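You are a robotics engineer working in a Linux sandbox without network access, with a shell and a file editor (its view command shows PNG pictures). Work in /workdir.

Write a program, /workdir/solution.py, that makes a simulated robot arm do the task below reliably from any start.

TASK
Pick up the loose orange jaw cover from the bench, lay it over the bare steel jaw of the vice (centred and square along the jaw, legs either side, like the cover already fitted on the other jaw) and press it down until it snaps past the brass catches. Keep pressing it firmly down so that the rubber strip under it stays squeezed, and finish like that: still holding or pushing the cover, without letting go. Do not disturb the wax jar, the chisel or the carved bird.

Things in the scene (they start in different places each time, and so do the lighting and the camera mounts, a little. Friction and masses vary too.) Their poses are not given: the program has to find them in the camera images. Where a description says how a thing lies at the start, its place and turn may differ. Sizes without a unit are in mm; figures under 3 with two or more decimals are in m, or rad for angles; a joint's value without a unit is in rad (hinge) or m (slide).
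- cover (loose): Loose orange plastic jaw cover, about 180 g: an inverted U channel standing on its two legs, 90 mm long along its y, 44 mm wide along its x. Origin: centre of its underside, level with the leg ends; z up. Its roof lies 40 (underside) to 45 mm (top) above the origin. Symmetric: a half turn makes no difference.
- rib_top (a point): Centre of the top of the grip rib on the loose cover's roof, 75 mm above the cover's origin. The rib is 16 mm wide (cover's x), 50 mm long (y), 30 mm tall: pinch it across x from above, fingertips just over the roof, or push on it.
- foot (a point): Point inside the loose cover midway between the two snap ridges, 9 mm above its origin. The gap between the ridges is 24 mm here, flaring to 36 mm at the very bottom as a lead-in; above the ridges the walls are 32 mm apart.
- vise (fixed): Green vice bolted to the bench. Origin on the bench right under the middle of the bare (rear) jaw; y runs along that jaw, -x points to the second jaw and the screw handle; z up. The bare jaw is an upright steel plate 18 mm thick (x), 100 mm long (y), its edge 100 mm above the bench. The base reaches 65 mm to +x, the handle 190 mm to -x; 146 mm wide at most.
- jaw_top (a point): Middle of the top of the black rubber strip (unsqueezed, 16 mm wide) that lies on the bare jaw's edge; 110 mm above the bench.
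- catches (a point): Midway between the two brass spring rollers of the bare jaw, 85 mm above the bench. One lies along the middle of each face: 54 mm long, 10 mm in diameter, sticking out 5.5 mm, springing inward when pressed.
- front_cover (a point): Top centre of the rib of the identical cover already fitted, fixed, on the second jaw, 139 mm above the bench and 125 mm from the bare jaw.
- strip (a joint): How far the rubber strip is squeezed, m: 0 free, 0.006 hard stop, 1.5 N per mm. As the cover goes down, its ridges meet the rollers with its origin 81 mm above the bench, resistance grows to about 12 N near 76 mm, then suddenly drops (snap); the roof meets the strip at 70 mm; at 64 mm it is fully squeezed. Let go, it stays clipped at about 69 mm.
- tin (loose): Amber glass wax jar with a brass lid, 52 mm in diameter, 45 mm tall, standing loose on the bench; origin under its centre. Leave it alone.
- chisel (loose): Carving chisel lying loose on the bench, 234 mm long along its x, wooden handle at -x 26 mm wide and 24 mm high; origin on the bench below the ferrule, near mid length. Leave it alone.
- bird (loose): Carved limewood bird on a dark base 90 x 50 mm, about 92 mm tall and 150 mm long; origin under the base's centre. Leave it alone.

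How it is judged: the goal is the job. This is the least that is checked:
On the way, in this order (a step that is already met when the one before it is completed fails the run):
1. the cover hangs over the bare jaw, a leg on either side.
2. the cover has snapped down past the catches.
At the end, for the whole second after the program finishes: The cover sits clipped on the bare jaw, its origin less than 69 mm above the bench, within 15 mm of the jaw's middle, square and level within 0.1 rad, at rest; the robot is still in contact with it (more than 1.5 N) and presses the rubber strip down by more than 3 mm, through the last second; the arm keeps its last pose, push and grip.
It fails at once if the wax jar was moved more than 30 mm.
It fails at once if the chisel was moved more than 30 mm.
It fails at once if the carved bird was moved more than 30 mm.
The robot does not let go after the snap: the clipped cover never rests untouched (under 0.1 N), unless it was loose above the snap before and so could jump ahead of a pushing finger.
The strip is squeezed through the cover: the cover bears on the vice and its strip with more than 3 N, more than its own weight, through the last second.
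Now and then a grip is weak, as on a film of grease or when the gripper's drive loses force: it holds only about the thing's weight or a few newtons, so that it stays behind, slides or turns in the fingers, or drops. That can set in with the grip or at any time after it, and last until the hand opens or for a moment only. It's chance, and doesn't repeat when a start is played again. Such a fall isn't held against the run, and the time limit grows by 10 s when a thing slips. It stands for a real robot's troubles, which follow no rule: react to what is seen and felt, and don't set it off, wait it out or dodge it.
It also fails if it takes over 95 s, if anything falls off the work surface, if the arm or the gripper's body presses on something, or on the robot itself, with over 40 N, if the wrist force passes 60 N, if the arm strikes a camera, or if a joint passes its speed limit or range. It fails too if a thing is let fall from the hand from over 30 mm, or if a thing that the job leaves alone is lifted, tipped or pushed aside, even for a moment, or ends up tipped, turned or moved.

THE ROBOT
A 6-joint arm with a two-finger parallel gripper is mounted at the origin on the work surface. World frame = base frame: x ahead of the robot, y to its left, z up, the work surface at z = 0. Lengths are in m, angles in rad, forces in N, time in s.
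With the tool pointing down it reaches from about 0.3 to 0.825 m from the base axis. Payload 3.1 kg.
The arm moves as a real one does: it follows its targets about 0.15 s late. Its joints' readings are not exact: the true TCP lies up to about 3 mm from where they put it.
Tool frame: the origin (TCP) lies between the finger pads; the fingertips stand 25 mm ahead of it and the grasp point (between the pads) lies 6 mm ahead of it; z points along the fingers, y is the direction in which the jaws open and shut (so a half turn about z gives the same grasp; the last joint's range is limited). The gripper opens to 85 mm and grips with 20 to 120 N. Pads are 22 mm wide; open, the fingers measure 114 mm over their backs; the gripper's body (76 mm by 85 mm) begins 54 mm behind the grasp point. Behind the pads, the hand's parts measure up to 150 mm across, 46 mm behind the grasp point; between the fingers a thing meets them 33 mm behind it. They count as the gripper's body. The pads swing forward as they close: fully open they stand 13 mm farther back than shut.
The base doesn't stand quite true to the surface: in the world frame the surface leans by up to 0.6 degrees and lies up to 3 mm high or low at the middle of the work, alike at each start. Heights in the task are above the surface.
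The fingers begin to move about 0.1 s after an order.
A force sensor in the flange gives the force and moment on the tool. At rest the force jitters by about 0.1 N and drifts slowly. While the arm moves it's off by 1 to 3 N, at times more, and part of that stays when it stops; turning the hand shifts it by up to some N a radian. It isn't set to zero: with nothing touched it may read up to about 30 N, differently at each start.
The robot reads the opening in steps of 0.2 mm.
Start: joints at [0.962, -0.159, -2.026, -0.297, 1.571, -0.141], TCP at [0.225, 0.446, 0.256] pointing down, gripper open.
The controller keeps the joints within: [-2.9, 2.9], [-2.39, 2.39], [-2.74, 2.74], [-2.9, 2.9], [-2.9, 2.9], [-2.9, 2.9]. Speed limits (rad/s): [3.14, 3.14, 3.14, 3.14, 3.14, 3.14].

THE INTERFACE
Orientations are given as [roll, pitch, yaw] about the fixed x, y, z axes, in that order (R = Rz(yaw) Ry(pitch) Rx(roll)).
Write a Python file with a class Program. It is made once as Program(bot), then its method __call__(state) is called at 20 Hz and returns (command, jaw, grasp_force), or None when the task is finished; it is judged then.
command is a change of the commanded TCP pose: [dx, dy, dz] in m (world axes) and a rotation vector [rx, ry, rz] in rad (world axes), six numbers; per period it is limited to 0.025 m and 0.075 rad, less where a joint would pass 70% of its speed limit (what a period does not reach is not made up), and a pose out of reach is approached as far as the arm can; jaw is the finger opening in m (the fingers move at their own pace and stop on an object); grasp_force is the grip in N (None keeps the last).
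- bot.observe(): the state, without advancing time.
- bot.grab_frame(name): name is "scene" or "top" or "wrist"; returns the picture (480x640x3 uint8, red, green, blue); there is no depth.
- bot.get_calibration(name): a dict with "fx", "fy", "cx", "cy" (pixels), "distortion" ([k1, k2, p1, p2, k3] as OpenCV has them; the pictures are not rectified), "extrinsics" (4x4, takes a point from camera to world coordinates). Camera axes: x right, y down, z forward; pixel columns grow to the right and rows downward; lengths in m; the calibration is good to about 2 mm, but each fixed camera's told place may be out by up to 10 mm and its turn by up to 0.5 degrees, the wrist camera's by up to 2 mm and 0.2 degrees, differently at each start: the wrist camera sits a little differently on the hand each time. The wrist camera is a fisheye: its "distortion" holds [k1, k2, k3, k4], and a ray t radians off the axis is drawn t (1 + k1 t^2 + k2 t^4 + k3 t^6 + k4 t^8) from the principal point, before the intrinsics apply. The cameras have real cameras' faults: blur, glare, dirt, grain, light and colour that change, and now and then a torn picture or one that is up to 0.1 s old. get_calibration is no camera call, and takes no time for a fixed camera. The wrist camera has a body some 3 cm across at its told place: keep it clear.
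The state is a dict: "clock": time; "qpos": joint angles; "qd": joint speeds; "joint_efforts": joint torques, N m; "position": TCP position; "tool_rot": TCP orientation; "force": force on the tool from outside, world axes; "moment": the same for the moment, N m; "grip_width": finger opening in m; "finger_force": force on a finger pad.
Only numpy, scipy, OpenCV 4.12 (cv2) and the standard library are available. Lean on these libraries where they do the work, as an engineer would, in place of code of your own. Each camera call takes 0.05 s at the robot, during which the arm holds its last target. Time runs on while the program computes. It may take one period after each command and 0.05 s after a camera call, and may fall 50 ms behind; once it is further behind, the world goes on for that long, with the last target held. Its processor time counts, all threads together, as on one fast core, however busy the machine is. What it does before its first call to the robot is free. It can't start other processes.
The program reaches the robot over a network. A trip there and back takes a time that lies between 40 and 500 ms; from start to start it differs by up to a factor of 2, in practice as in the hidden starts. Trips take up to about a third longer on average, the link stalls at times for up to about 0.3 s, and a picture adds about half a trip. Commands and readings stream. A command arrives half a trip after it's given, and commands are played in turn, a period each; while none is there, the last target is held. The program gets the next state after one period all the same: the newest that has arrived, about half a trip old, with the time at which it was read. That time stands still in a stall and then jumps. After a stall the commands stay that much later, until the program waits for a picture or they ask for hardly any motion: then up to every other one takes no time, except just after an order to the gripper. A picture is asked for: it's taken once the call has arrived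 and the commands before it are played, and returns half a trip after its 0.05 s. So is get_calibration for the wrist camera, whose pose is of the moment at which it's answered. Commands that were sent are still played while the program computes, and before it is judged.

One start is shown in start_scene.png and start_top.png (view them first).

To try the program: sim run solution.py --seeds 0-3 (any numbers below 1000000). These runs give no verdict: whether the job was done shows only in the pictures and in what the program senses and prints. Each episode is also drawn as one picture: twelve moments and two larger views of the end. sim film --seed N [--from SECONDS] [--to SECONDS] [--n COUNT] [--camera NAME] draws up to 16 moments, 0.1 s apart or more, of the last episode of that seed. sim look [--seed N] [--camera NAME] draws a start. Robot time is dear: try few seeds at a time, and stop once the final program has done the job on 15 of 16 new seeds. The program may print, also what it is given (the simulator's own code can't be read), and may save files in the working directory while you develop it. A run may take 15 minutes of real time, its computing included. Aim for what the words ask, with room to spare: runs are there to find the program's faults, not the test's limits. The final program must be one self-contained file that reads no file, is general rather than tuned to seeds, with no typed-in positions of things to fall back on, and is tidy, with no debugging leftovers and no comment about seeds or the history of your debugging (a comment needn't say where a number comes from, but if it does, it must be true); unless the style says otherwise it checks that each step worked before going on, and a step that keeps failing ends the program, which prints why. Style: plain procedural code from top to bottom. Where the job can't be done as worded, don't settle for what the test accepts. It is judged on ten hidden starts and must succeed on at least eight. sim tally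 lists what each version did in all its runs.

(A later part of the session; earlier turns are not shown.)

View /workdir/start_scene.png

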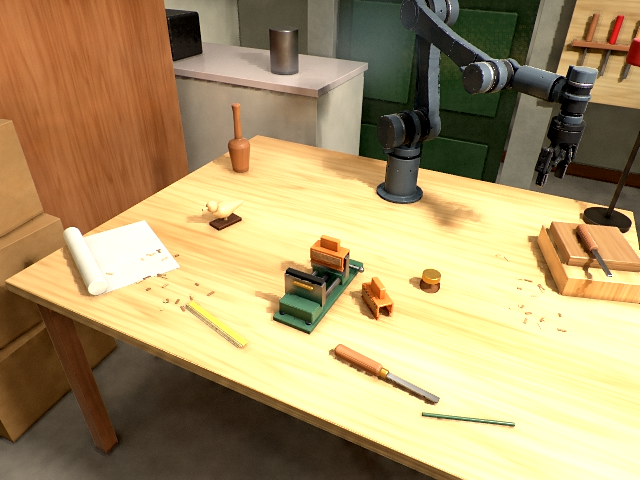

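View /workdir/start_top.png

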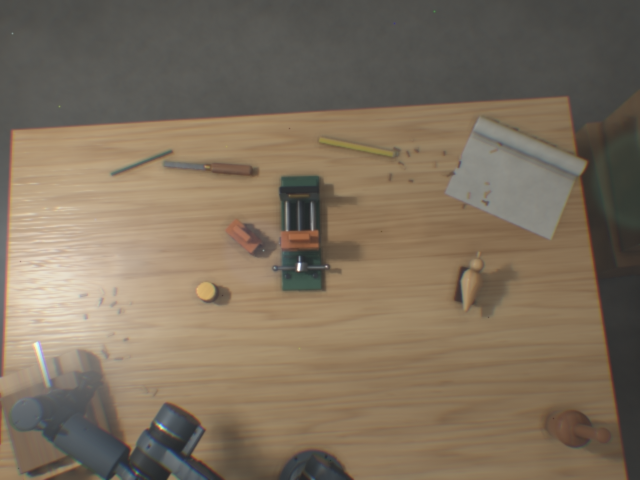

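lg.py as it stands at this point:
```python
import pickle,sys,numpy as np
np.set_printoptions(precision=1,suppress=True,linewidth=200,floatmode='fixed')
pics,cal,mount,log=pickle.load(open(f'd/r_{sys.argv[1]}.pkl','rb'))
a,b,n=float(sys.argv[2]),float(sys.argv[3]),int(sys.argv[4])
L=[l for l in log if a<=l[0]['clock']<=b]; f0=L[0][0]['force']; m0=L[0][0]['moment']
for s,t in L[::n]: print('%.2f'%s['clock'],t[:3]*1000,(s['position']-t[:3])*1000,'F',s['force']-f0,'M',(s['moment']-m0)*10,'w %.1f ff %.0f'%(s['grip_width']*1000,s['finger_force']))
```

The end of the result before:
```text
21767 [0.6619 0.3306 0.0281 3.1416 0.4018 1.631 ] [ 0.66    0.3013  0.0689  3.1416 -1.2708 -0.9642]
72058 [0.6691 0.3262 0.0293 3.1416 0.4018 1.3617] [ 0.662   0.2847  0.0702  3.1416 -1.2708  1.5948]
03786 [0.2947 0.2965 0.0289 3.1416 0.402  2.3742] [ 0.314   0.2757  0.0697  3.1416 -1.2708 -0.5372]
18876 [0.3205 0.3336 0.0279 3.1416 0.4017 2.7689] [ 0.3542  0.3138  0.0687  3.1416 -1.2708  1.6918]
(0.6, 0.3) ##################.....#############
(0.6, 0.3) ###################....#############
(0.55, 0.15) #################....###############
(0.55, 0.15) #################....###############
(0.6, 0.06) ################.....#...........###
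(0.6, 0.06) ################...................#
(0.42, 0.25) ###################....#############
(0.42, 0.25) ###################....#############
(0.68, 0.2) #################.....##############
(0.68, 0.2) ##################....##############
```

```bash
cd /workdir; cat solution.py wrap.py drop.py > dev.py; sim run dev.py --seeds 1,11 | grep -v "^     fit.*q 0.[0-6]"
```

```text
seed 1: ran (72.9 s, 1.91 s of it while the program computed)
  peaks (forces smoothed over 0.04 s; joint_speed as a share of its limit): {'wrist_N': 21.25, 'joint_speed': 0.5}
  printed:
     fit 2 [ 0.5395  0.0784 -0.0007] d [ 0.0009 -0.0023 -0.0007] [ 0.0002  0.0003 -0.0149] q 0.98
     fit 1 [ 0.6694  0.2153 -0.0007] d [-0.0007 -0.0004 -0.    ] [ 0.     -0.      0.0675] q 1.00
    12.1 s, try 1: toppled
     fit 1 [0.6656 0.2678 0.0362] d [ 0.0006 -0.0016 -0.0015] [-0.0561  0.0003 -0.0237] q 0.83
    stand 18.4083 1.9725592535952399 1.6316874845373608
    stood 38.2333
     fit 1 [ 0.6539  0.3079 -0.0007] d [ 0.0007  0.002  -0.    ] [ 0.0001 -0.0001 -0.0007] q 0.91
     fit 1 [0.6675 0.2903 0.0203] d [-0.     -0.0022  0.0005] [ 0.0007  0.     -0.    ] q 0.71
    Cover clipped 65.2 mm above the bench, 0.8 mm and 0.006 rad off the jaw's middle, pressed with 21.1 N (6.9 N sideways).
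    log 21767
seed 11: ran (92.6 s, 1.78 s of it while the program computed)
  peaks (forces smoothed over 0.04 s; joint_speed as a share of its limit): {'wrist_N': 23.91, 'joint_speed': 0.5}
  printed:
     fit 2 [ 0.5917 -0.0995 -0.0008] d [ 0.0008  0.0033 -0.0008] [-0.0004 -0.001   0.0264] q 0.91
     fit 1 [ 0.4263  0.2916 -0.0009] d [ 0.0004  0.0007 -0.0001] [ 0.     -0.0001  0.0182] q 0.99
    14.9 s, try 1: toppled
     fit 1 [0.3795 0.3101 0.0361] d [-0.0003  0.0007  0.0007] [-0.0113  0.0003 -0.0046] q 0.85
    stand 22.45 1.9725020083585367 2.761113854726722
    stood 43.1583
     fit 1 [ 0.3547  0.3065 -0.0008] d [ 0.0011 -0.0009 -0.    ] [ 0.     -0.     -0.0044] q 0.98
     fit 1 [0.3528 0.3282 0.0202] d [-0.     -0.0006  0.0009] [ 0.0044 -0.      0.0001] q 0.75
    55.2 s, try 2: the grip on the rib is not firm
     fit 1 [ 0.3525  0.3013 -0.0009] d [ 0.0006 -0.0009 -0.    ] [-0.      0.      0.0074] q 0.91
    log 18876
     fit 1 [ 0.5927 -0.0977  0.0632] d [0.0005 0.002  0.    ] [-0.0016  0.0001 -0.008 ] q 0.95
    Cover clipped 66.0 mm above the bench, 2.0 mm and 0.008 rad off the jaw's middle, pressed with 24.9 N (5.7 N sideways).
    log 18876
seed 1 drawn, picture: /workdir/pics/film_38_1.png
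seed 11 drawn, picture: /workdir/pics/film_38_11.png
2 run
```

View /workdir/pics/film_38_11.png

```bash
cd /workdir; python3 lg.py 18876 23 44 10; cat solution.py | sed -n '/^# -* motion/,$p'
```

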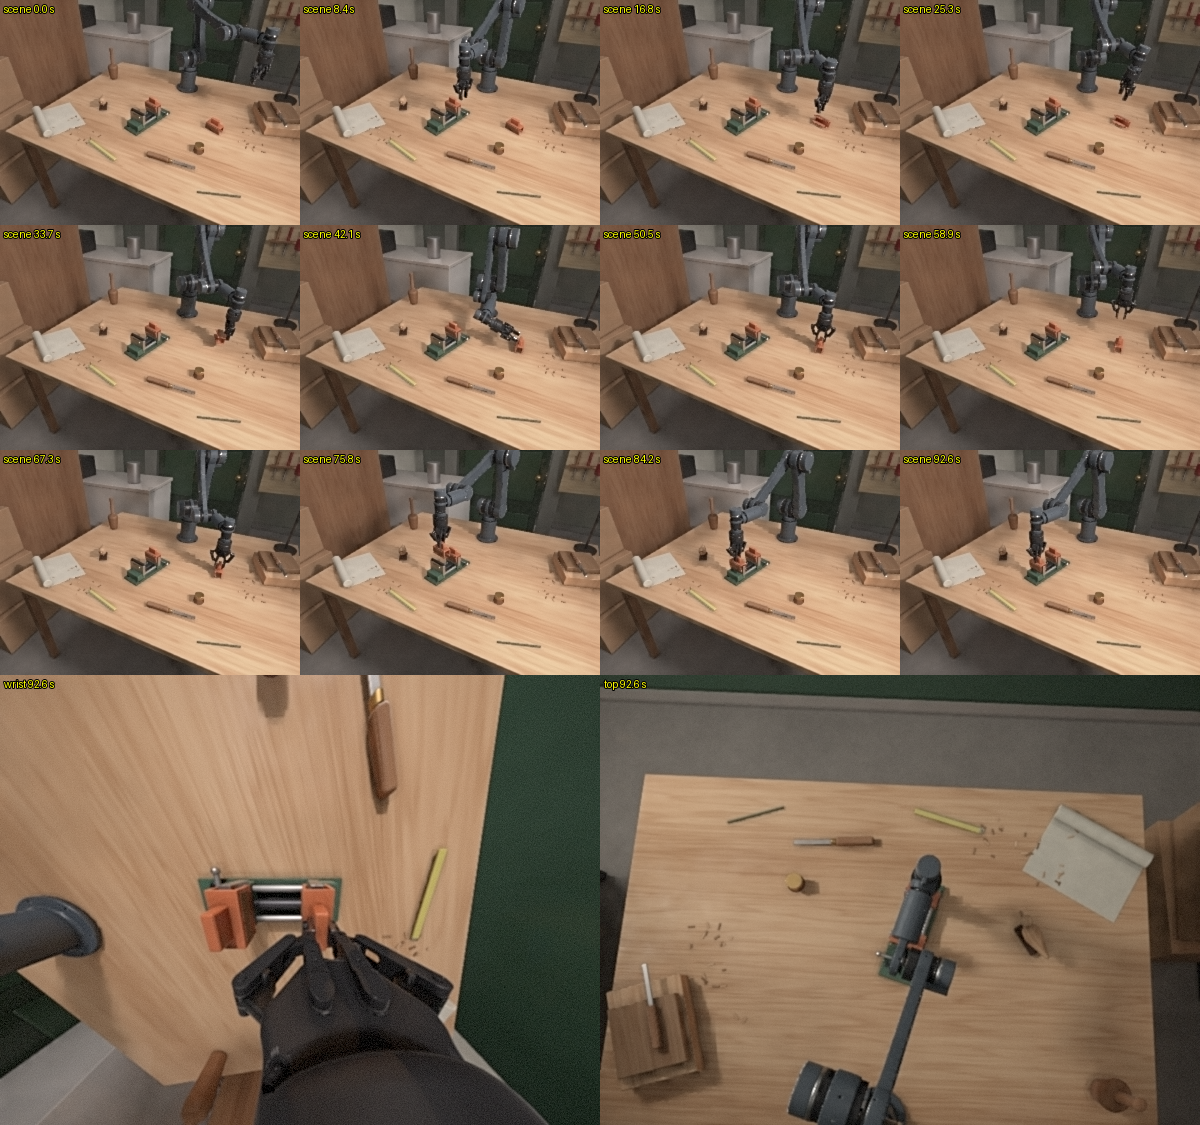

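```text
23.72 [367.7 233.2 181.2] [ 0.6 -0.9 -0.1] F [0.0 0.0 0.0] M [0.0 0.0 0.0] w 30.1 ff 0
24.17 [349.2 263.9 181.2] [ 19.1 -31.6  -0.1] F [ 0.1 -0.2 -0.2] M [0.0 0.1 0.0] w 30.1 ff 0
24.73 [319.4 313.6 181.2] [ 40.5 -70.3  -2.7] F [-0.8 -0.8 -0.6] M [ 0.2 -0.3 -0.1] w 66.1 ff 0
25.18 [303.2 340.5 181.2] [ 33.0 -60.6  -4.2] F [ 0.5 -0.7 -0.9] M [ 1.2  0.2 -0.9] w 66.1 ff 0
25.73 [303.1 340.7 122.6] [ 4.4 -7.6 58.6] F [0.5 2.2 0.2] M [ 2.2  1.5 -2.1] w 66.1 ff 0
26.23 [303.1 340.7  73.9] [-1.8  2.7 96.7] F [-0.2  1.1  1.0] M [ 2.2  1.8 -2.2] w 66.1 ff 0
26.73 [303.1 340.7  73.9] [-2.0  2.4 12.9] F [0.9 2.6 0.1] M [ 2.3  2.1 -2.2] w 66.1 ff 0
27.23 [303.1 340.7  73.9] [-0.5  0.9  0.1] F [ 0.4  1.9 -0.1] M [ 2.2  2.0 -2.4] w 66.1 ff 0
27.73 [303.5 340.5  72.9] [-0.3  0.3  0.9] F [0.0 1.8 0.0] M [ 2.2  1.8 -2.3] w 66.1 ff 0
28.21 [309.5 338.1  57.6] [-6.4  2.7 16.2] F [0.4 2.1 0.0] M [ 2.2  1.9 -2.3] w 66.1 ff 0
28.68 [317.9 334.8  36.3] [-12.9   4.5  31.3] F [0.3 2.3 0.2] M [ 2.2  1.9 -2.3] w 66.1 ff 0
29.21 [321.2 333.4  27.9] [-7.8  2.6 18.8] F [-0.2  2.3  0.9] M [ 2.1  2.0 -2.3] w 66.1 ff 0
29.73 [321.2 333.4  27.9] [-0.9  0.5  2.3] F [0.5 2.5 0.4] M [ 2.3  2.0 -2.3] w 66.1 ff 0
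30.23 [321.2 333.4  27.9] [ 0.0  0.1 -0.0] F [-0.4  2.2  0.5] M [ 2.1  1.9 -2.4] w 66.1 ff 0
30.73 [321.2 333.4  27.9] [ 0.0  0.1 -0.1] F [-0.0  2.3  0.2] M [ 2.2  2.0 -2.3] w 66.1 ff 0
31.19 [321.2 333.4  27.9] [0.4 0.4 0.5] F [-0.4  1.5  4.2] M [-0.3  1.0 -2.8] w 48.3 ff 64
31.73 [321.2 333.4  69.1] [  0.4   0.4 -40.7] F [-0.3  1.6  4.1] M [-0.1  1.1 -2.7] w 48.3 ff 64
32.18 [321.2 333.4  88.7] [  0.1   0.1 -59.2] F [-0.3  0.9 -3.2] M [ 2.2  3.8 -2.4] w 48.3 ff 63
32.73 [321.2 333.4  88.7] [ 1.0  1.3 -2.2] F [ 0.2  2.0 -1.8] M [ 2.7  2.9 -2.3] w 48.3 ff 63
33.21 [321.2 333.4  88.7] [-2.2 -1.9 -3.9] F [ 0.5  3.1 -1.4] M [ 2.7  1.6 -1.9] w 48.3 ff 63
33.73 [324.0 331.8  88.7] [-3.4  0.8 -1.9] F [-0.0  0.9 -2.5] M [ 1.3 -0.5 -0.6] w 48.3 ff 63
34.18 [332.2 326.9  88.7] [-10.8   6.4  -0.6] F [ 0.8 -0.5 -2.0] M [ 0.2 -0.4 -0.5] w 48.3 ff 63
34.69 [342.8 320.5  88.7] [-14.7   9.3   2.5] F [-0.7  0.4 -3.3] M [-1.6 -0.9 -0.6] w 48.3 ff 63
35.23 [351.4 315.3  88.7] [-12.3   6.8   0.9] F [-0.0 -1.3 -5.0] M [-5.7 -1.3 -0.6] w 48.3 ff 63
35.73 [354.8 313.4  88.7] [-5.3  2.3  0.6] F [ 0.7 -2.5 -4.6] M [-7.0 -2.0 -1.2] w 48.3 ff 63
36.23 [354.8 313.4  73.7] [-0.3 -2.4 15.0] F [ 0.4 -2.7 -6.2] M [-8.3 -2.2 -1.6] w 48.3 ff 63
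36.72 [354.8 313.4  73.7] [ 0.9 -1.3  8.0] F [ 1.0 -2.8 -6.2] M [-8.0 -2.2 -1.7] w 48.3 ff 63
37.17 [354.8 313.4  73.7] [ 0.2 -0.1 -0.1] F [ 0.9 -2.4 -6.2] M [-8.3 -2.3 -1.6] w 48.3 ff 63
37.73 [354.8 313.4  71.2] [0.0 0.1 2.4] F [ 0.8 -2.4 -6.3] M [-8.3 -2.5 -1.6] w 48.3 ff 63
38.17 [354.8 313.4  68.7] [0.1 0.1 3.8] F [ 1.1 -2.3 -6.4] M [-8.4 -2.2 -1.6] w 48.3 ff 63
38.72 [354.8 313.4  66.2] [0.0 0.1 3.9] F [ 0.7 -2.2 -6.3] M [-8.3 -2.4 -1.5] w 48.3 ff 63
39.18 [354.8 313.4  63.7] [0.0 0.1 4.1] F [ 1.0 -2.3 -6.1] M [-8.1 -2.3 -1.6] w 48.3 ff 63
39.69 [354.8 313.4  61.2] [0.0 0.1 4.0] F [ 0.8 -2.4 -5.9] M [-8.3 -2.2 -1.6] w 48.3 ff 63
40.22 [354.8 313.4  60.2] [0.3 0.5 4.3] F [-0.0 -3.9  0.8] M [ 2.5  2.4 -0.0] w 48.3 ff 64
40.64 [357.4 291.6  66.9] [-2.1 22.7 -2.8] F [-0.4 -4.7  5.8] M [9.7 6.1 2.4] w 48.3 ff 64
41.17 [358.7 280.2  77.2] [ -3.8  33.4 -16.8] F [ 1.3 -2.6 -3.4] M [-4.7 -1.8 -1.6] w 64.3 ff 0
41.73 [358.7 280.2 113.6] [  0.4   3.1 -43.6] F [ 1.3 -2.7 -5.5] M [-5.9 -2.0 -1.6] w 64.3 ff 0
42.22 [358.7 280.2 165.0] [  0.6  -1.1 -77.9] F [ 1.7 -2.1 -5.2] M [-5.6 -2.0 -1.5] w 64.3 ff 0
42.72 [358.7 280.2 206.3] [ -1.5  -1.3 -76.2] F [ 0.3 -2.1 -3.4] M [-4.4 -1.7 -1.0] w 64.3 ff 0
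43.16 [358.0 280.2 217.6] [ -0.4  -1.8 -43.7] F [ 0.0 -1.8 -2.3] M [-2.4 -1.2 -0.6] w 64.3 ff 0
43.65 [334.6 282.6 206.6] [23.0 -4.4  1.5] F [ 0.4 -0.6 -1.3] M [-0.2 -0.6 -0.6] w 64.3 ff 0
# ---------------------------------------------------------------- motion
# r is the robot's record. r.target is the commanded hand pose [x, y, z, roll, pitch, yaw],
# its angles not wrapped, so that a turn never leads through the last joint's limit.

def hand_at(position, yaw):
    return np.array([*position, np.pi, 0, yaw])


def raised(hand, z):
    return np.r_[hand[:2], z, hand[3:]]


def behind(hand, distance):
    """A hand pose drawn back along its fingers."""
    return np.r_[hand[:3] - Rotation.from_euler("xyz", hand[3:]).apply([0, 0, distance]), hand[3:]]


def hand_yaw(T, near):
    """The hand's yaw for pinching across T's x: within the last joint's range, nearest to near."""
    neutral = arm_bearing(hand_at(T[:3, 3], 0))
    turns = wrap(yaw_of(T) + np.pi / 2 - neutral, np.pi) + np.pi * np.array([-1, 0, 1])
    return min(neutral + turns[abs(turns) < 2.5], key=lambda yaw: abs(yaw - near))


def arm_bearing(hand):
    """The direction in which the arm points when the hand has a pose."""
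    wrist = behind(hand, TOOL_LENGTH)
    return np.arctan2(wrist[1], wrist[0]) - np.arcsin(ARM_OFFSET / np.hypot(*wrist[:2]))


def has_room(hand, vice):
    """Whether the arm takes a slanted hand pose within its limits, clear of the bench and the vice."""
    across, _, fingers = Rotation.from_euler("xyz", hand[3:]).as_matrix().T
    sideways = Rotation.from_euler("z", arm_bearing(hand)).apply([0, 1, 0])
    link = np.cross(fingers, sideways)
    link /= np.linalg.norm(link)
    joint = behind(hand, TOOL_LENGTH)[:3] - WRIST_LINK * link - ARM_OFFSET * sideways
    back, radius = np.array([[0, 0.05, 0.1, 0.15, 0.2, 0.25], [0.05, 0.075, 0.09, 0.09, 0.07, 0.07]])
    axis = apply(np.linalg.inv(vice), [behind(hand, distance)[:3] for distance in back])
    gap = np.linalg.norm(axis - np.clip(axis, [-0.19, -0.055, 0], [0.065, 0.055, 0.125]), axis=1)
    return ((gap > radius).all() and joint[2] > 0.1 and across @ link > np.cos(2.75)
            and 0.19 < np.linalg.norm(joint - [0, 0, SHOULDER]) < ARM_LENGTH - 0.04)


def send(r, target):
    turn = Rotation.from_euler("xyz", target[3:]) * Rotation.from_euler("xyz", r.target[3:]).inv()
    command = np.r_[target[:3] - r.target[:3], turn.as_rotvec()]
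    r.target = target
    yield command, r.jaw, GRIP


def hold(r, seconds):
    for _ in range(int(np.ceil(seconds / PERIOD))):
        yield from send(r, r.target)


def settle(r):
    """Wait until the commands have been played and the arm has come to rest."""
    yield from hold(r, r.lag)
    for _ in range(50):
        recent = [s for s in r.history if s["clock"] > r.state["clock"] - 0.25]
        if (recent[-1]["clock"] - recent[0]["clock"] > 0.12
                and np.ptp([s["position"] for s in recent], axis=0).max() < 0.0004
                and abs(r.state["qd"]).max() < 0.02):
            return
        yield from send(r, r.target)


def glide(r, goal, speed=0.35, stop=None):
    """Send a smooth straight move; break it off and return False as soon as stop(r) holds."""
    start = r.target
    way = goal - start
    distance = max(np.linalg.norm(way[:3]), 0.22 * np.linalg.norm(way[3:]))
    steps = int(max(np.pi / 2 * distance / speed, 2.5 * np.sqrt(distance)) / PERIOD) + 1
    for phase in np.linspace(0, np.pi, steps + 1)[1:]:
        if stop and stop(r):
            return False
        yield from send(r, start + way * (1 - np.cos(phase)) / 2)
    return True


def move(r, goal, speed=0.35):
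    yield from glide(r, goal, speed)
    yield from settle(r)


def force(r, samples=3):
    return np.mean([s["force"] for s in list(r.history)[-samples:]], axis=0)


def feel(r, way, speed, distance):
    """Go along a direction until the hand meets something; return the TCP there, or None."""
    zero = force(r, 5)
    for _ in range(int(distance / (speed * PERIOD))):
        if (zero - force(r, 2)) @ way > 3:
            return r.state["position"]
        yield from send(r, r.target + np.r_[speed * PERIOD * way, 0, 0, 0])
    return None


def lost(r):
    return r.state["grip_width"] < 0.011


def weak(r):
    return lost(r) or r.state["finger_force"] < GRIP / 2


# ---------------------------------------------------------------- looking

def wrist_view(r):
    """A wrist picture, with the boxes that the fingers and the palm hide. The arm must be at rest."""
    image = r.bot.grab_frame("wrist")
    state = r.bot.observe()
    tool, half = tool_pose(state), state["grip_width"] / 2
    hand = np.array([[[-0.014, half - 0.002, -0.03], [0.014, half + 0.014, 0.027]],
                     [[-0.014, -half - 0.014, -0.03], [0.014, -half + 0.002, 0.027]],
                     [[-0.022, -0.07, -0.06], [0.022, 0.07, -0.012]]])
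    return make_view(image, dict(r.camera, extrinsics=tool @ r.mount, tool=tool, hand=hand))


def above(r, T, camera_z, yaw):
    """The hand pose that puts the wrist camera over T's origin."""
    camera = Rotation.from_euler("xyz", [np.pi, 0, yaw]).apply(r.mount[:3, 3])
    return hand_at(np.r_[T[:2, 3], camera_z] - camera, yaw)


def measure(view, parts, guesses, spread):
    """The pose that best explains the outline below the wrist camera, or None if no guess does."""
    likeliest = sorted((slide(view, parts, T) for T in guesses), key=lambda slid: -slid[1])[:4]
    T, agreement = max((fit(view, parts, T, spread) for T, _ in likeliest), key=lambda fitted: fitted[1])
    return T if agreement > 0.7 else None


def measure_cover(view, vice, guess, fallen):
    """The cover's pose near a rough one. After a fall it may be tilted or lie on its side."""
    spread = [0.02, 0.02, 0.0005, 0.004, 0.004, 0.3]
    if on_jaw(guess, vice):
        cover = measure(view, COVER_PARTS, [guess], spread)
        if cover is None:
            return None
        # The ridges straddle the jaw, so a roof that is off to one side means a tilt about them.
        x, y, _ = apply(np.linalg.inv(vice), cover[:3, 3])
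        return vice @ pose([0, y, ON_ROLLERS + 0.009], [0, np.arctan2(x, 0.033), 0]) @ pose([0, 0, -0.009])
    guesses = [guess]
    if fallen:
        guesses += [resting(guess[:2, 3], yaw, roll, vice[2, 3])
                    for roll in LYING for yaw in yaw_of(guess) + np.radians(np.arange(0, 360, 22.5))]
    return measure(view, COVER_PARTS, guesses, spread)


def roof_in_hand(r):
    """The middle (tool y) and the apparent width of the held cover's roof, from its side edges."""
    view = dict(wrist_view(r), extrinsics=r.mount)
    z = REACH - 0.045
    sides = []
    for sign in (-1, 1):
        points = np.array([[x, sign * 0.021, z] for x in np.linspace(0.024, 0.04, 12)])
        normal = np.tile([sign, 0.0], (len(points), 1))
        edges, _ = find_edges(view["red"], project(view, points), normal, 12)
        sides.append(np.median(on_plane(view, edges, z)[:, 1]))
    return np.mean(sides), sides[1] - sides[0]


# ---------------------------------------------------------------- steps

def start(r):
    """Find the vice and the cover roughly, and learn the wrist camera's mount and the link's delay."""
    calibration = r.bot.get_calibration("top")
    image = r.bot.grab_frame("top")
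    asked = r.bot.observe()["clock"]
    r.camera = r.bot.get_calibration("wrist")
    state = r.bot.observe()
    r.lag = np.clip(state["clock"] - asked, 0.1, 0.7) + 0.2
    r.mount = np.linalg.inv(tool_pose(state)) @ r.camera["extrinsics"]
    roll, pitch, yaw = state["tool_rot"]
    r.target = np.r_[state["position"], roll % (2 * np.pi), pitch, yaw]
    for _ in range(TRIES):
        view = make_view(image, calibration)
        vice = find_vice(view)
        cover = find_cover(view, vice)
        if cover is not None:
            return vice, cover
        image = r.bot.grab_frame("top")
    raise Failure("the top camera does not show the loose cover")


def survey_vice(r, guess, yaw):
    """Measure the vice with the hand turned as it will be for fitting the cover."""
    for _ in range(TRIES):
        yield from move(r, above(r, guess, 0.31, hand_yaw(guess, yaw)))
        # The pose read at the start was not quite the commanded one; after a move it is.
        r.target = np.r_[r.state["position"], r.target[3:] + wrap(r.state["tool_rot"] - r.target[3:])]
        vice = measure(wrist_view(r), VICE_PARTS, [guess], [0.02, 0.02, 0.003, 0.004, 0.004, 0.3])
        if vice is not None:
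            return upright(vice[:3, 3], yaw_of(vice))
        yield from move(r, raised(r.target, 0.33))
        guess = find_vice(wrist_view(r))
    raise Failure("the wrist camera does not show the vice clearly")


def search_cover(r, vice, near):
    """Look for a cover that has left the hand near a point; return its rough pose."""
    for spot in (upright(near, 0), vice):
        yield from move(r, above(r, spot, 0.40, r.target[5]))
        cover = find_cover(wrist_view(r), vice)
        if cover is not None:
            return cover
    raise Failure("the cover is nowhere to be seen")


def survey_cover(r, vice, guess, yaw, fallen):
    """Measure the cover from straight above. Return its pose and the view."""
    for _ in range(2):
        yield from move(r, above(r, guess, 0.33 if on_jaw(guess, vice) else 0.30, hand_yaw(guess, yaw)))
        view = wrist_view(r)
        cover = measure_cover(view, vice, guess, fallen)
        if cover is not None:
            return cover, view
        guess = find_cover(view, vice)
        if guess is None:
            break
    raise Failure("the cover is not seen in a pose that the hand can take it from")


def bench_is_bare(view, place, heading, near, far):
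    """Whether a hand's breadth of bench, from near to far off a place along a heading, has one plain colour."""
    x, y = np.mgrid[near:far:0.004, -0.06:0.06:0.004].reshape(2, -1)
    pixels = project(view, apply(upright([*place, 0.02], heading), np.c_[x, y, 0 * x]))
    red, yellow = sample(view["red"], pixels), sample(view["yellow"], pixels)
    return np.mean((abs(red - np.median(red)) > 0.1) | (abs(yellow - np.median(yellow)) > 0.2)) < 0.06


def plan_stand_up(vice, cover, view):
    """Hand poses for taking a lying cover by its rib's ends and for putting it down nearly upright.

    For the second the hand lies almost flat, which the wrist allows only square to the arm.
    """
    def holding(T):
        yaw = yaw_of(T)
        hand = np.r_[apply(T, [-0.017, 0, 0.061]), np.pi, roll_of(T) - np.pi / 2, yaw]
        hand[5] = arm_bearing(hand) + wrap(yaw - arm_bearing(hand))
        return hand

    place, take = apply(cover, [0, 0, 0.03])[:2], holding(cover)
    if has_room(take, vice) and bench_is_bare(view, place, take[5], 0.06, 0.1):
        for side in (np.pi / 2, -np.pi / 2):
            put = take
            for _ in range(5):
                put = holding(resting(place, arm_bearing(put) + side, 0.3, vice[2, 3]))
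            if has_room(put, vice) and bench_is_bare(view, place, put[5] + np.pi, 0.06, 0.16):
                return take, put
    raise Failure("the cover lies on its side, and the hand has no room to stand it up")


def stand_up(r, vice, cover, view):
    """Roll a lying cover onto its legs and let go of it. Return its rough pose."""
    take, put = plan_stand_up(vice, cover, view)
    r.jaw = 0.066
    yield from glide(r, raised(behind(take, 0.05), r.target[2]))
    yield from move(r, behind(take, 0.05), 0.2)
    zero = force(r, 5)
    yield from glide(r, take, 0.05, lambda r: np.linalg.norm(force(r) - zero) > 8)
    yield from settle(r)
    r.jaw = 0.0
    yield from hold(r, r.lag + 0.5)
    if weak(r) or abs(r.state["grip_width"] - 0.05) > 0.005:
        raise Failure("the grip on the rib's ends is not firm")
    clear = put[2] + 0.02
    yield from glide(r, raised(take, clear), 0.15)
    yield from glide(r, hand_at([*take[:2], clear], put[5]))
    yield from glide(r, raised(put, clear), 0.18)
    yield from move(r, raised(put, put[2] + 0.005))
    yield from feel(r, DOWN, 0.005, 0.014)
    yield from back_off(r)
    return upright([*apply(cover, [0, 0, 0.03])[:2], vice[2, 3]], put[5])


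def grasp(r, vice, cover):
    """Set the fingertips on the roof and pinch the rib. Return the force read with a free hand."""
    yaw = hand_yaw(cover, r.target[5])
    hand = np.r_[apply(cover, [0, 0, REACH]), np.pi + roll_of(cover) * np.sin(yaw - yaw_of(cover)), 0, yaw]
    doubt = 0.014 if on_jaw(cover, vice) else 0.007
    yield from glide(r, raised(behind(hand, 0.045), max(r.target[2], hand[2] + 0.045)))
    yield from glide(r, behind(hand, 0.045))
    yield from move(r, behind(hand, doubt), 0.08)
    zero = force(r, 5)
    roof = yield from feel(r, -cover[:3, 2], 0.003, doubt + 0.02)
    if roof is None:
        raise Failure("the fingertips did not meet the cover's roof")
    yield from send(r, behind(r.target, 0.002 + (roof - r.target[:3]) @ cover[:3, 2]))
    r.jaw = 0.0
    yield from hold(r, r.lag + 0.6)
    if weak(r) or r.state["grip_width"] > 0.019:
        raise Failure("the grip on the rib is not firm")
    return zero


def set_down(r, z):
    """Stand a slipping cover back where it was taken from, with the TCP at the height z."""
    if (yield from glide(r, raised(r.target, min(r.target[2], z + 0.03)), 0.2, lost)):
        yield from settle(r)
        if not lost(r):
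            yield from feel(r, DOWN, 0.005, r.target[2] - z)


def lift(r):
    """Lift the cover, checking that it comes along. Return where the camera sees its middle (tool y)."""
    z = r.target[2]
    middle, width = roof_in_hand(r)
    yield from move(r, raised(r.target, z + 0.02), 0.05)
    # A cover that slides away from the camera looks narrower.
    held = roof_in_hand(r)[1] > 0.94 * width and not weak(r)
    if not (held and (yield from glide(r, raised(r.target, CARRIED + REACH), 0.2, weak))):
        yield from set_down(r, z)
        raise Failure("the cover slipped while it was lifted")
    return np.clip(middle, -0.0025, 0.0025)


def carry(r, vice, yaw, middle):
    """Bring the cover over the bare jaw. Return the force read with it hanging free."""
    shift = middle * np.array([np.sin(yaw), -np.cos(yaw)])
    over = hand_at([*(vice[:2, 3] - shift), CARRIED + REACH], yaw)
    if (yield from glide(r, over, 0.22, lost)):
        yield from move(r, raised(over, vice[2, 3] + OVER_JAW + REACH), 0.06)
    if lost(r):
        raise Failure("the cover fell while it was carried")
    return force(r, 5)


def straighten(r, vice, zero):
    """Centre and level a cover that was gripped where it had fallen onto the jaw."""
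    level = hand_at([*vice[:2, 3], r.target[2]], hand_yaw(vice, r.target[5]))
    if not (yield from glide(r, level, 0.04, lambda r: np.linalg.norm(force(r) - zero) > 35)):
        raise Failure("the cover is wedged on the jaw")
    yield from settle(r)


def give_way(r, felt, down):
    """One period of going down at a speed, yielding a little to a sideways force."""
    sideways = np.sign(felt[:2]) * np.clip(abs(felt[:2]) - 2.5, 0, 10)
    yield from send(r, r.target + PERIOD * np.r_[0.00012 * sideways, -down, 0, 0, 0])


def press(r, vice, zero):
    """Lower the cover over the jaw and through the snap until the strip is squeezed.

    The cover is never higher than the hand puts it, as the fingertips would meet its roof. If it
    has slid lower, the snap is known by the drop in force, or by a push that no catch withstands.
    """
    base = vice[2, 3] + REACH
    peak, snapped = 0.0, False
    while True:
        felt = force(r, 2) - zero
        height, commanded = r.state["position"][2] - base, r.target[2] - base
        peak = max(peak, felt[2])
        snapped = snapped or height < PAST_SNAP or (peak > 6 and felt[2] < min(peak - 7, 1.5))
        snapped = snapped or (felt[2] > 28 and height < 0.095)
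        if snapped and felt[2] > PRESS[0] - 3:
            return
        if lost(r):
            raise Failure("the cover left the fingers over the jaw")
        if felt[2] > 30 or np.hypot(*felt[:2]) > 30:
            raise Failure("the cover jams on the jaw")
        if commanded < SEATED - 0.015:
            raise Failure("the cover meets no resistance on the jaw")
        if snapped and felt[2] > 5 or commanded < SEATED + 0.003 or felt[2] > 16:
            speed = 0.0015
        elif commanded < ON_ROLLERS + 0.008 or peak > 4:
            speed = 0.005
        else:
            speed = 0.016
        yield from give_way(r, felt, speed)


def keep_pressing(r, zero):
    """Bring the push into the PRESS band and see that it stays there with the hand still."""
    steady = 0.0
    for _ in range(int(12 / PERIOD)):
        felt = force(r, 4) - zero
        if PRESS[0] < felt[2] < PRESS[1] and np.hypot(*felt[:2]) < 8:
            steady += PERIOD
            if steady > r.lag + 1.0:
                return
            yield from send(r, r.target)
        else:
            steady = 0.0
            yield from give_way(r, felt, np.clip(0.00015 * (np.mean(PRESS) - felt[2]), -0.001, 0.001))
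    if felt[2] < PRESS[0] - 3:
        raise Failure("the push on the cover does not hold")


def check_seat(r, vice):
    """See with the wrist camera that the cover sits centred and square on the jaw."""
    seat = vice @ pose([0, 0, SEATED])
    T, agreement = fit(wrist_view(r), COVER_PARTS, seat, [0.004, 0.01, 0.001, 0.01, 0.005, 0.03])
    error = np.linalg.inv(seat) @ T
    turn = Rotation.from_matrix(error[:3, :3]).magnitude()
    if agreement < 0.4 or abs(error[1, 3]) > 0.012 or turn > 0.08:
        raise Failure("the cover is pressed down but does not look centred and square")
    return error[1, 3], turn


def back_off(r):
    """Open the fingers, draw them out and rise clear of everything."""
    r.jaw = max(OPEN, r.state["grip_width"] + 0.016 * (r.jaw == 0))
    yield from hold(r, 0.5)
    if r.target[2] < CARRIED + REACH - 0.035:
        yield from glide(r, behind(r.target, 0.035))
    yield from glide(r, hand_at([*r.target[:2], CARRIED + REACH], r.target[5]), 0.2)
    r.jaw = OPEN


def job(r):
    vice, cover = start(r)
    vice = yield from survey_vice(r, vice, hand_yaw(cover, r.target[5]))
    place_yaw = hand_yaw(vice, r.target[5])
    cover[2, 3] = vice[2, 3]

    for attempt in range(TRIES):
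        try:
            fallen = attempt > 0 and (lost(r) or r.jaw > 0 or r.state["grip_width"] > 0.019)
            if attempt > 0:
                place = r.state["position"]
                yield from back_off(r)
            if fallen:
                cover = yield from search_cover(r, vice, place)
            cover, view = yield from survey_cover(r, vice, cover, place_yaw, fallen)
            if roll_of(cover) > 1:
                cover = yield from stand_up(r, vice, cover, view)
                cover, view = yield from survey_cover(r, vice, cover, r.target[5], True)
                if roll_of(cover) > 1:
                    raise Failure("the cover fell over again")
            zero = yield from grasp(r, vice, cover)
            if on_jaw(cover, vice):
                yield from straighten(r, vice, zero)
            else:
                middle = yield from lift(r)
                zero = yield from carry(r, vice, place_yaw, middle)
            cover = vice @ pose([0, 0, ON_ROLLERS])
            yield from press(r, vice, zero)
            break
        except Failure as why:
            print(f"{r.state['clock']:.1f} s, try {attempt + 1}: {why}")
    else:
        raise Failure(f"the cover is not on the jaw after {TRIES} tries")

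    yield from keep_pressing(r, zero)
    along, turn = check_seat(r, vice)
    push = force(r, 5) - zero
    print(f"Cover clipped {1000 * (r.state['position'][2] - REACH - vice[2, 3]):.1f} mm above the bench, "
          f"{1000 * along:.1f} mm and {turn:.3f} rad off the jaw's middle, "
          f"pressed with {push[2]:.1f} N ({np.hypot(*push[:2]):.1f} N sideways).")


class Program:
    def __init__(self, bot):
        self.robot = SimpleNamespace(bot=bot, jaw=OPEN, history=deque(maxlen=20))
        self.steps = job(self.robot)

    def __call__(self, state):
        self.robot.state = state
        self.robot.history.append(state)
        try:
            return next(self.steps, None)
        except Failure as why:
            print("Stopped:", why)
            return None
```

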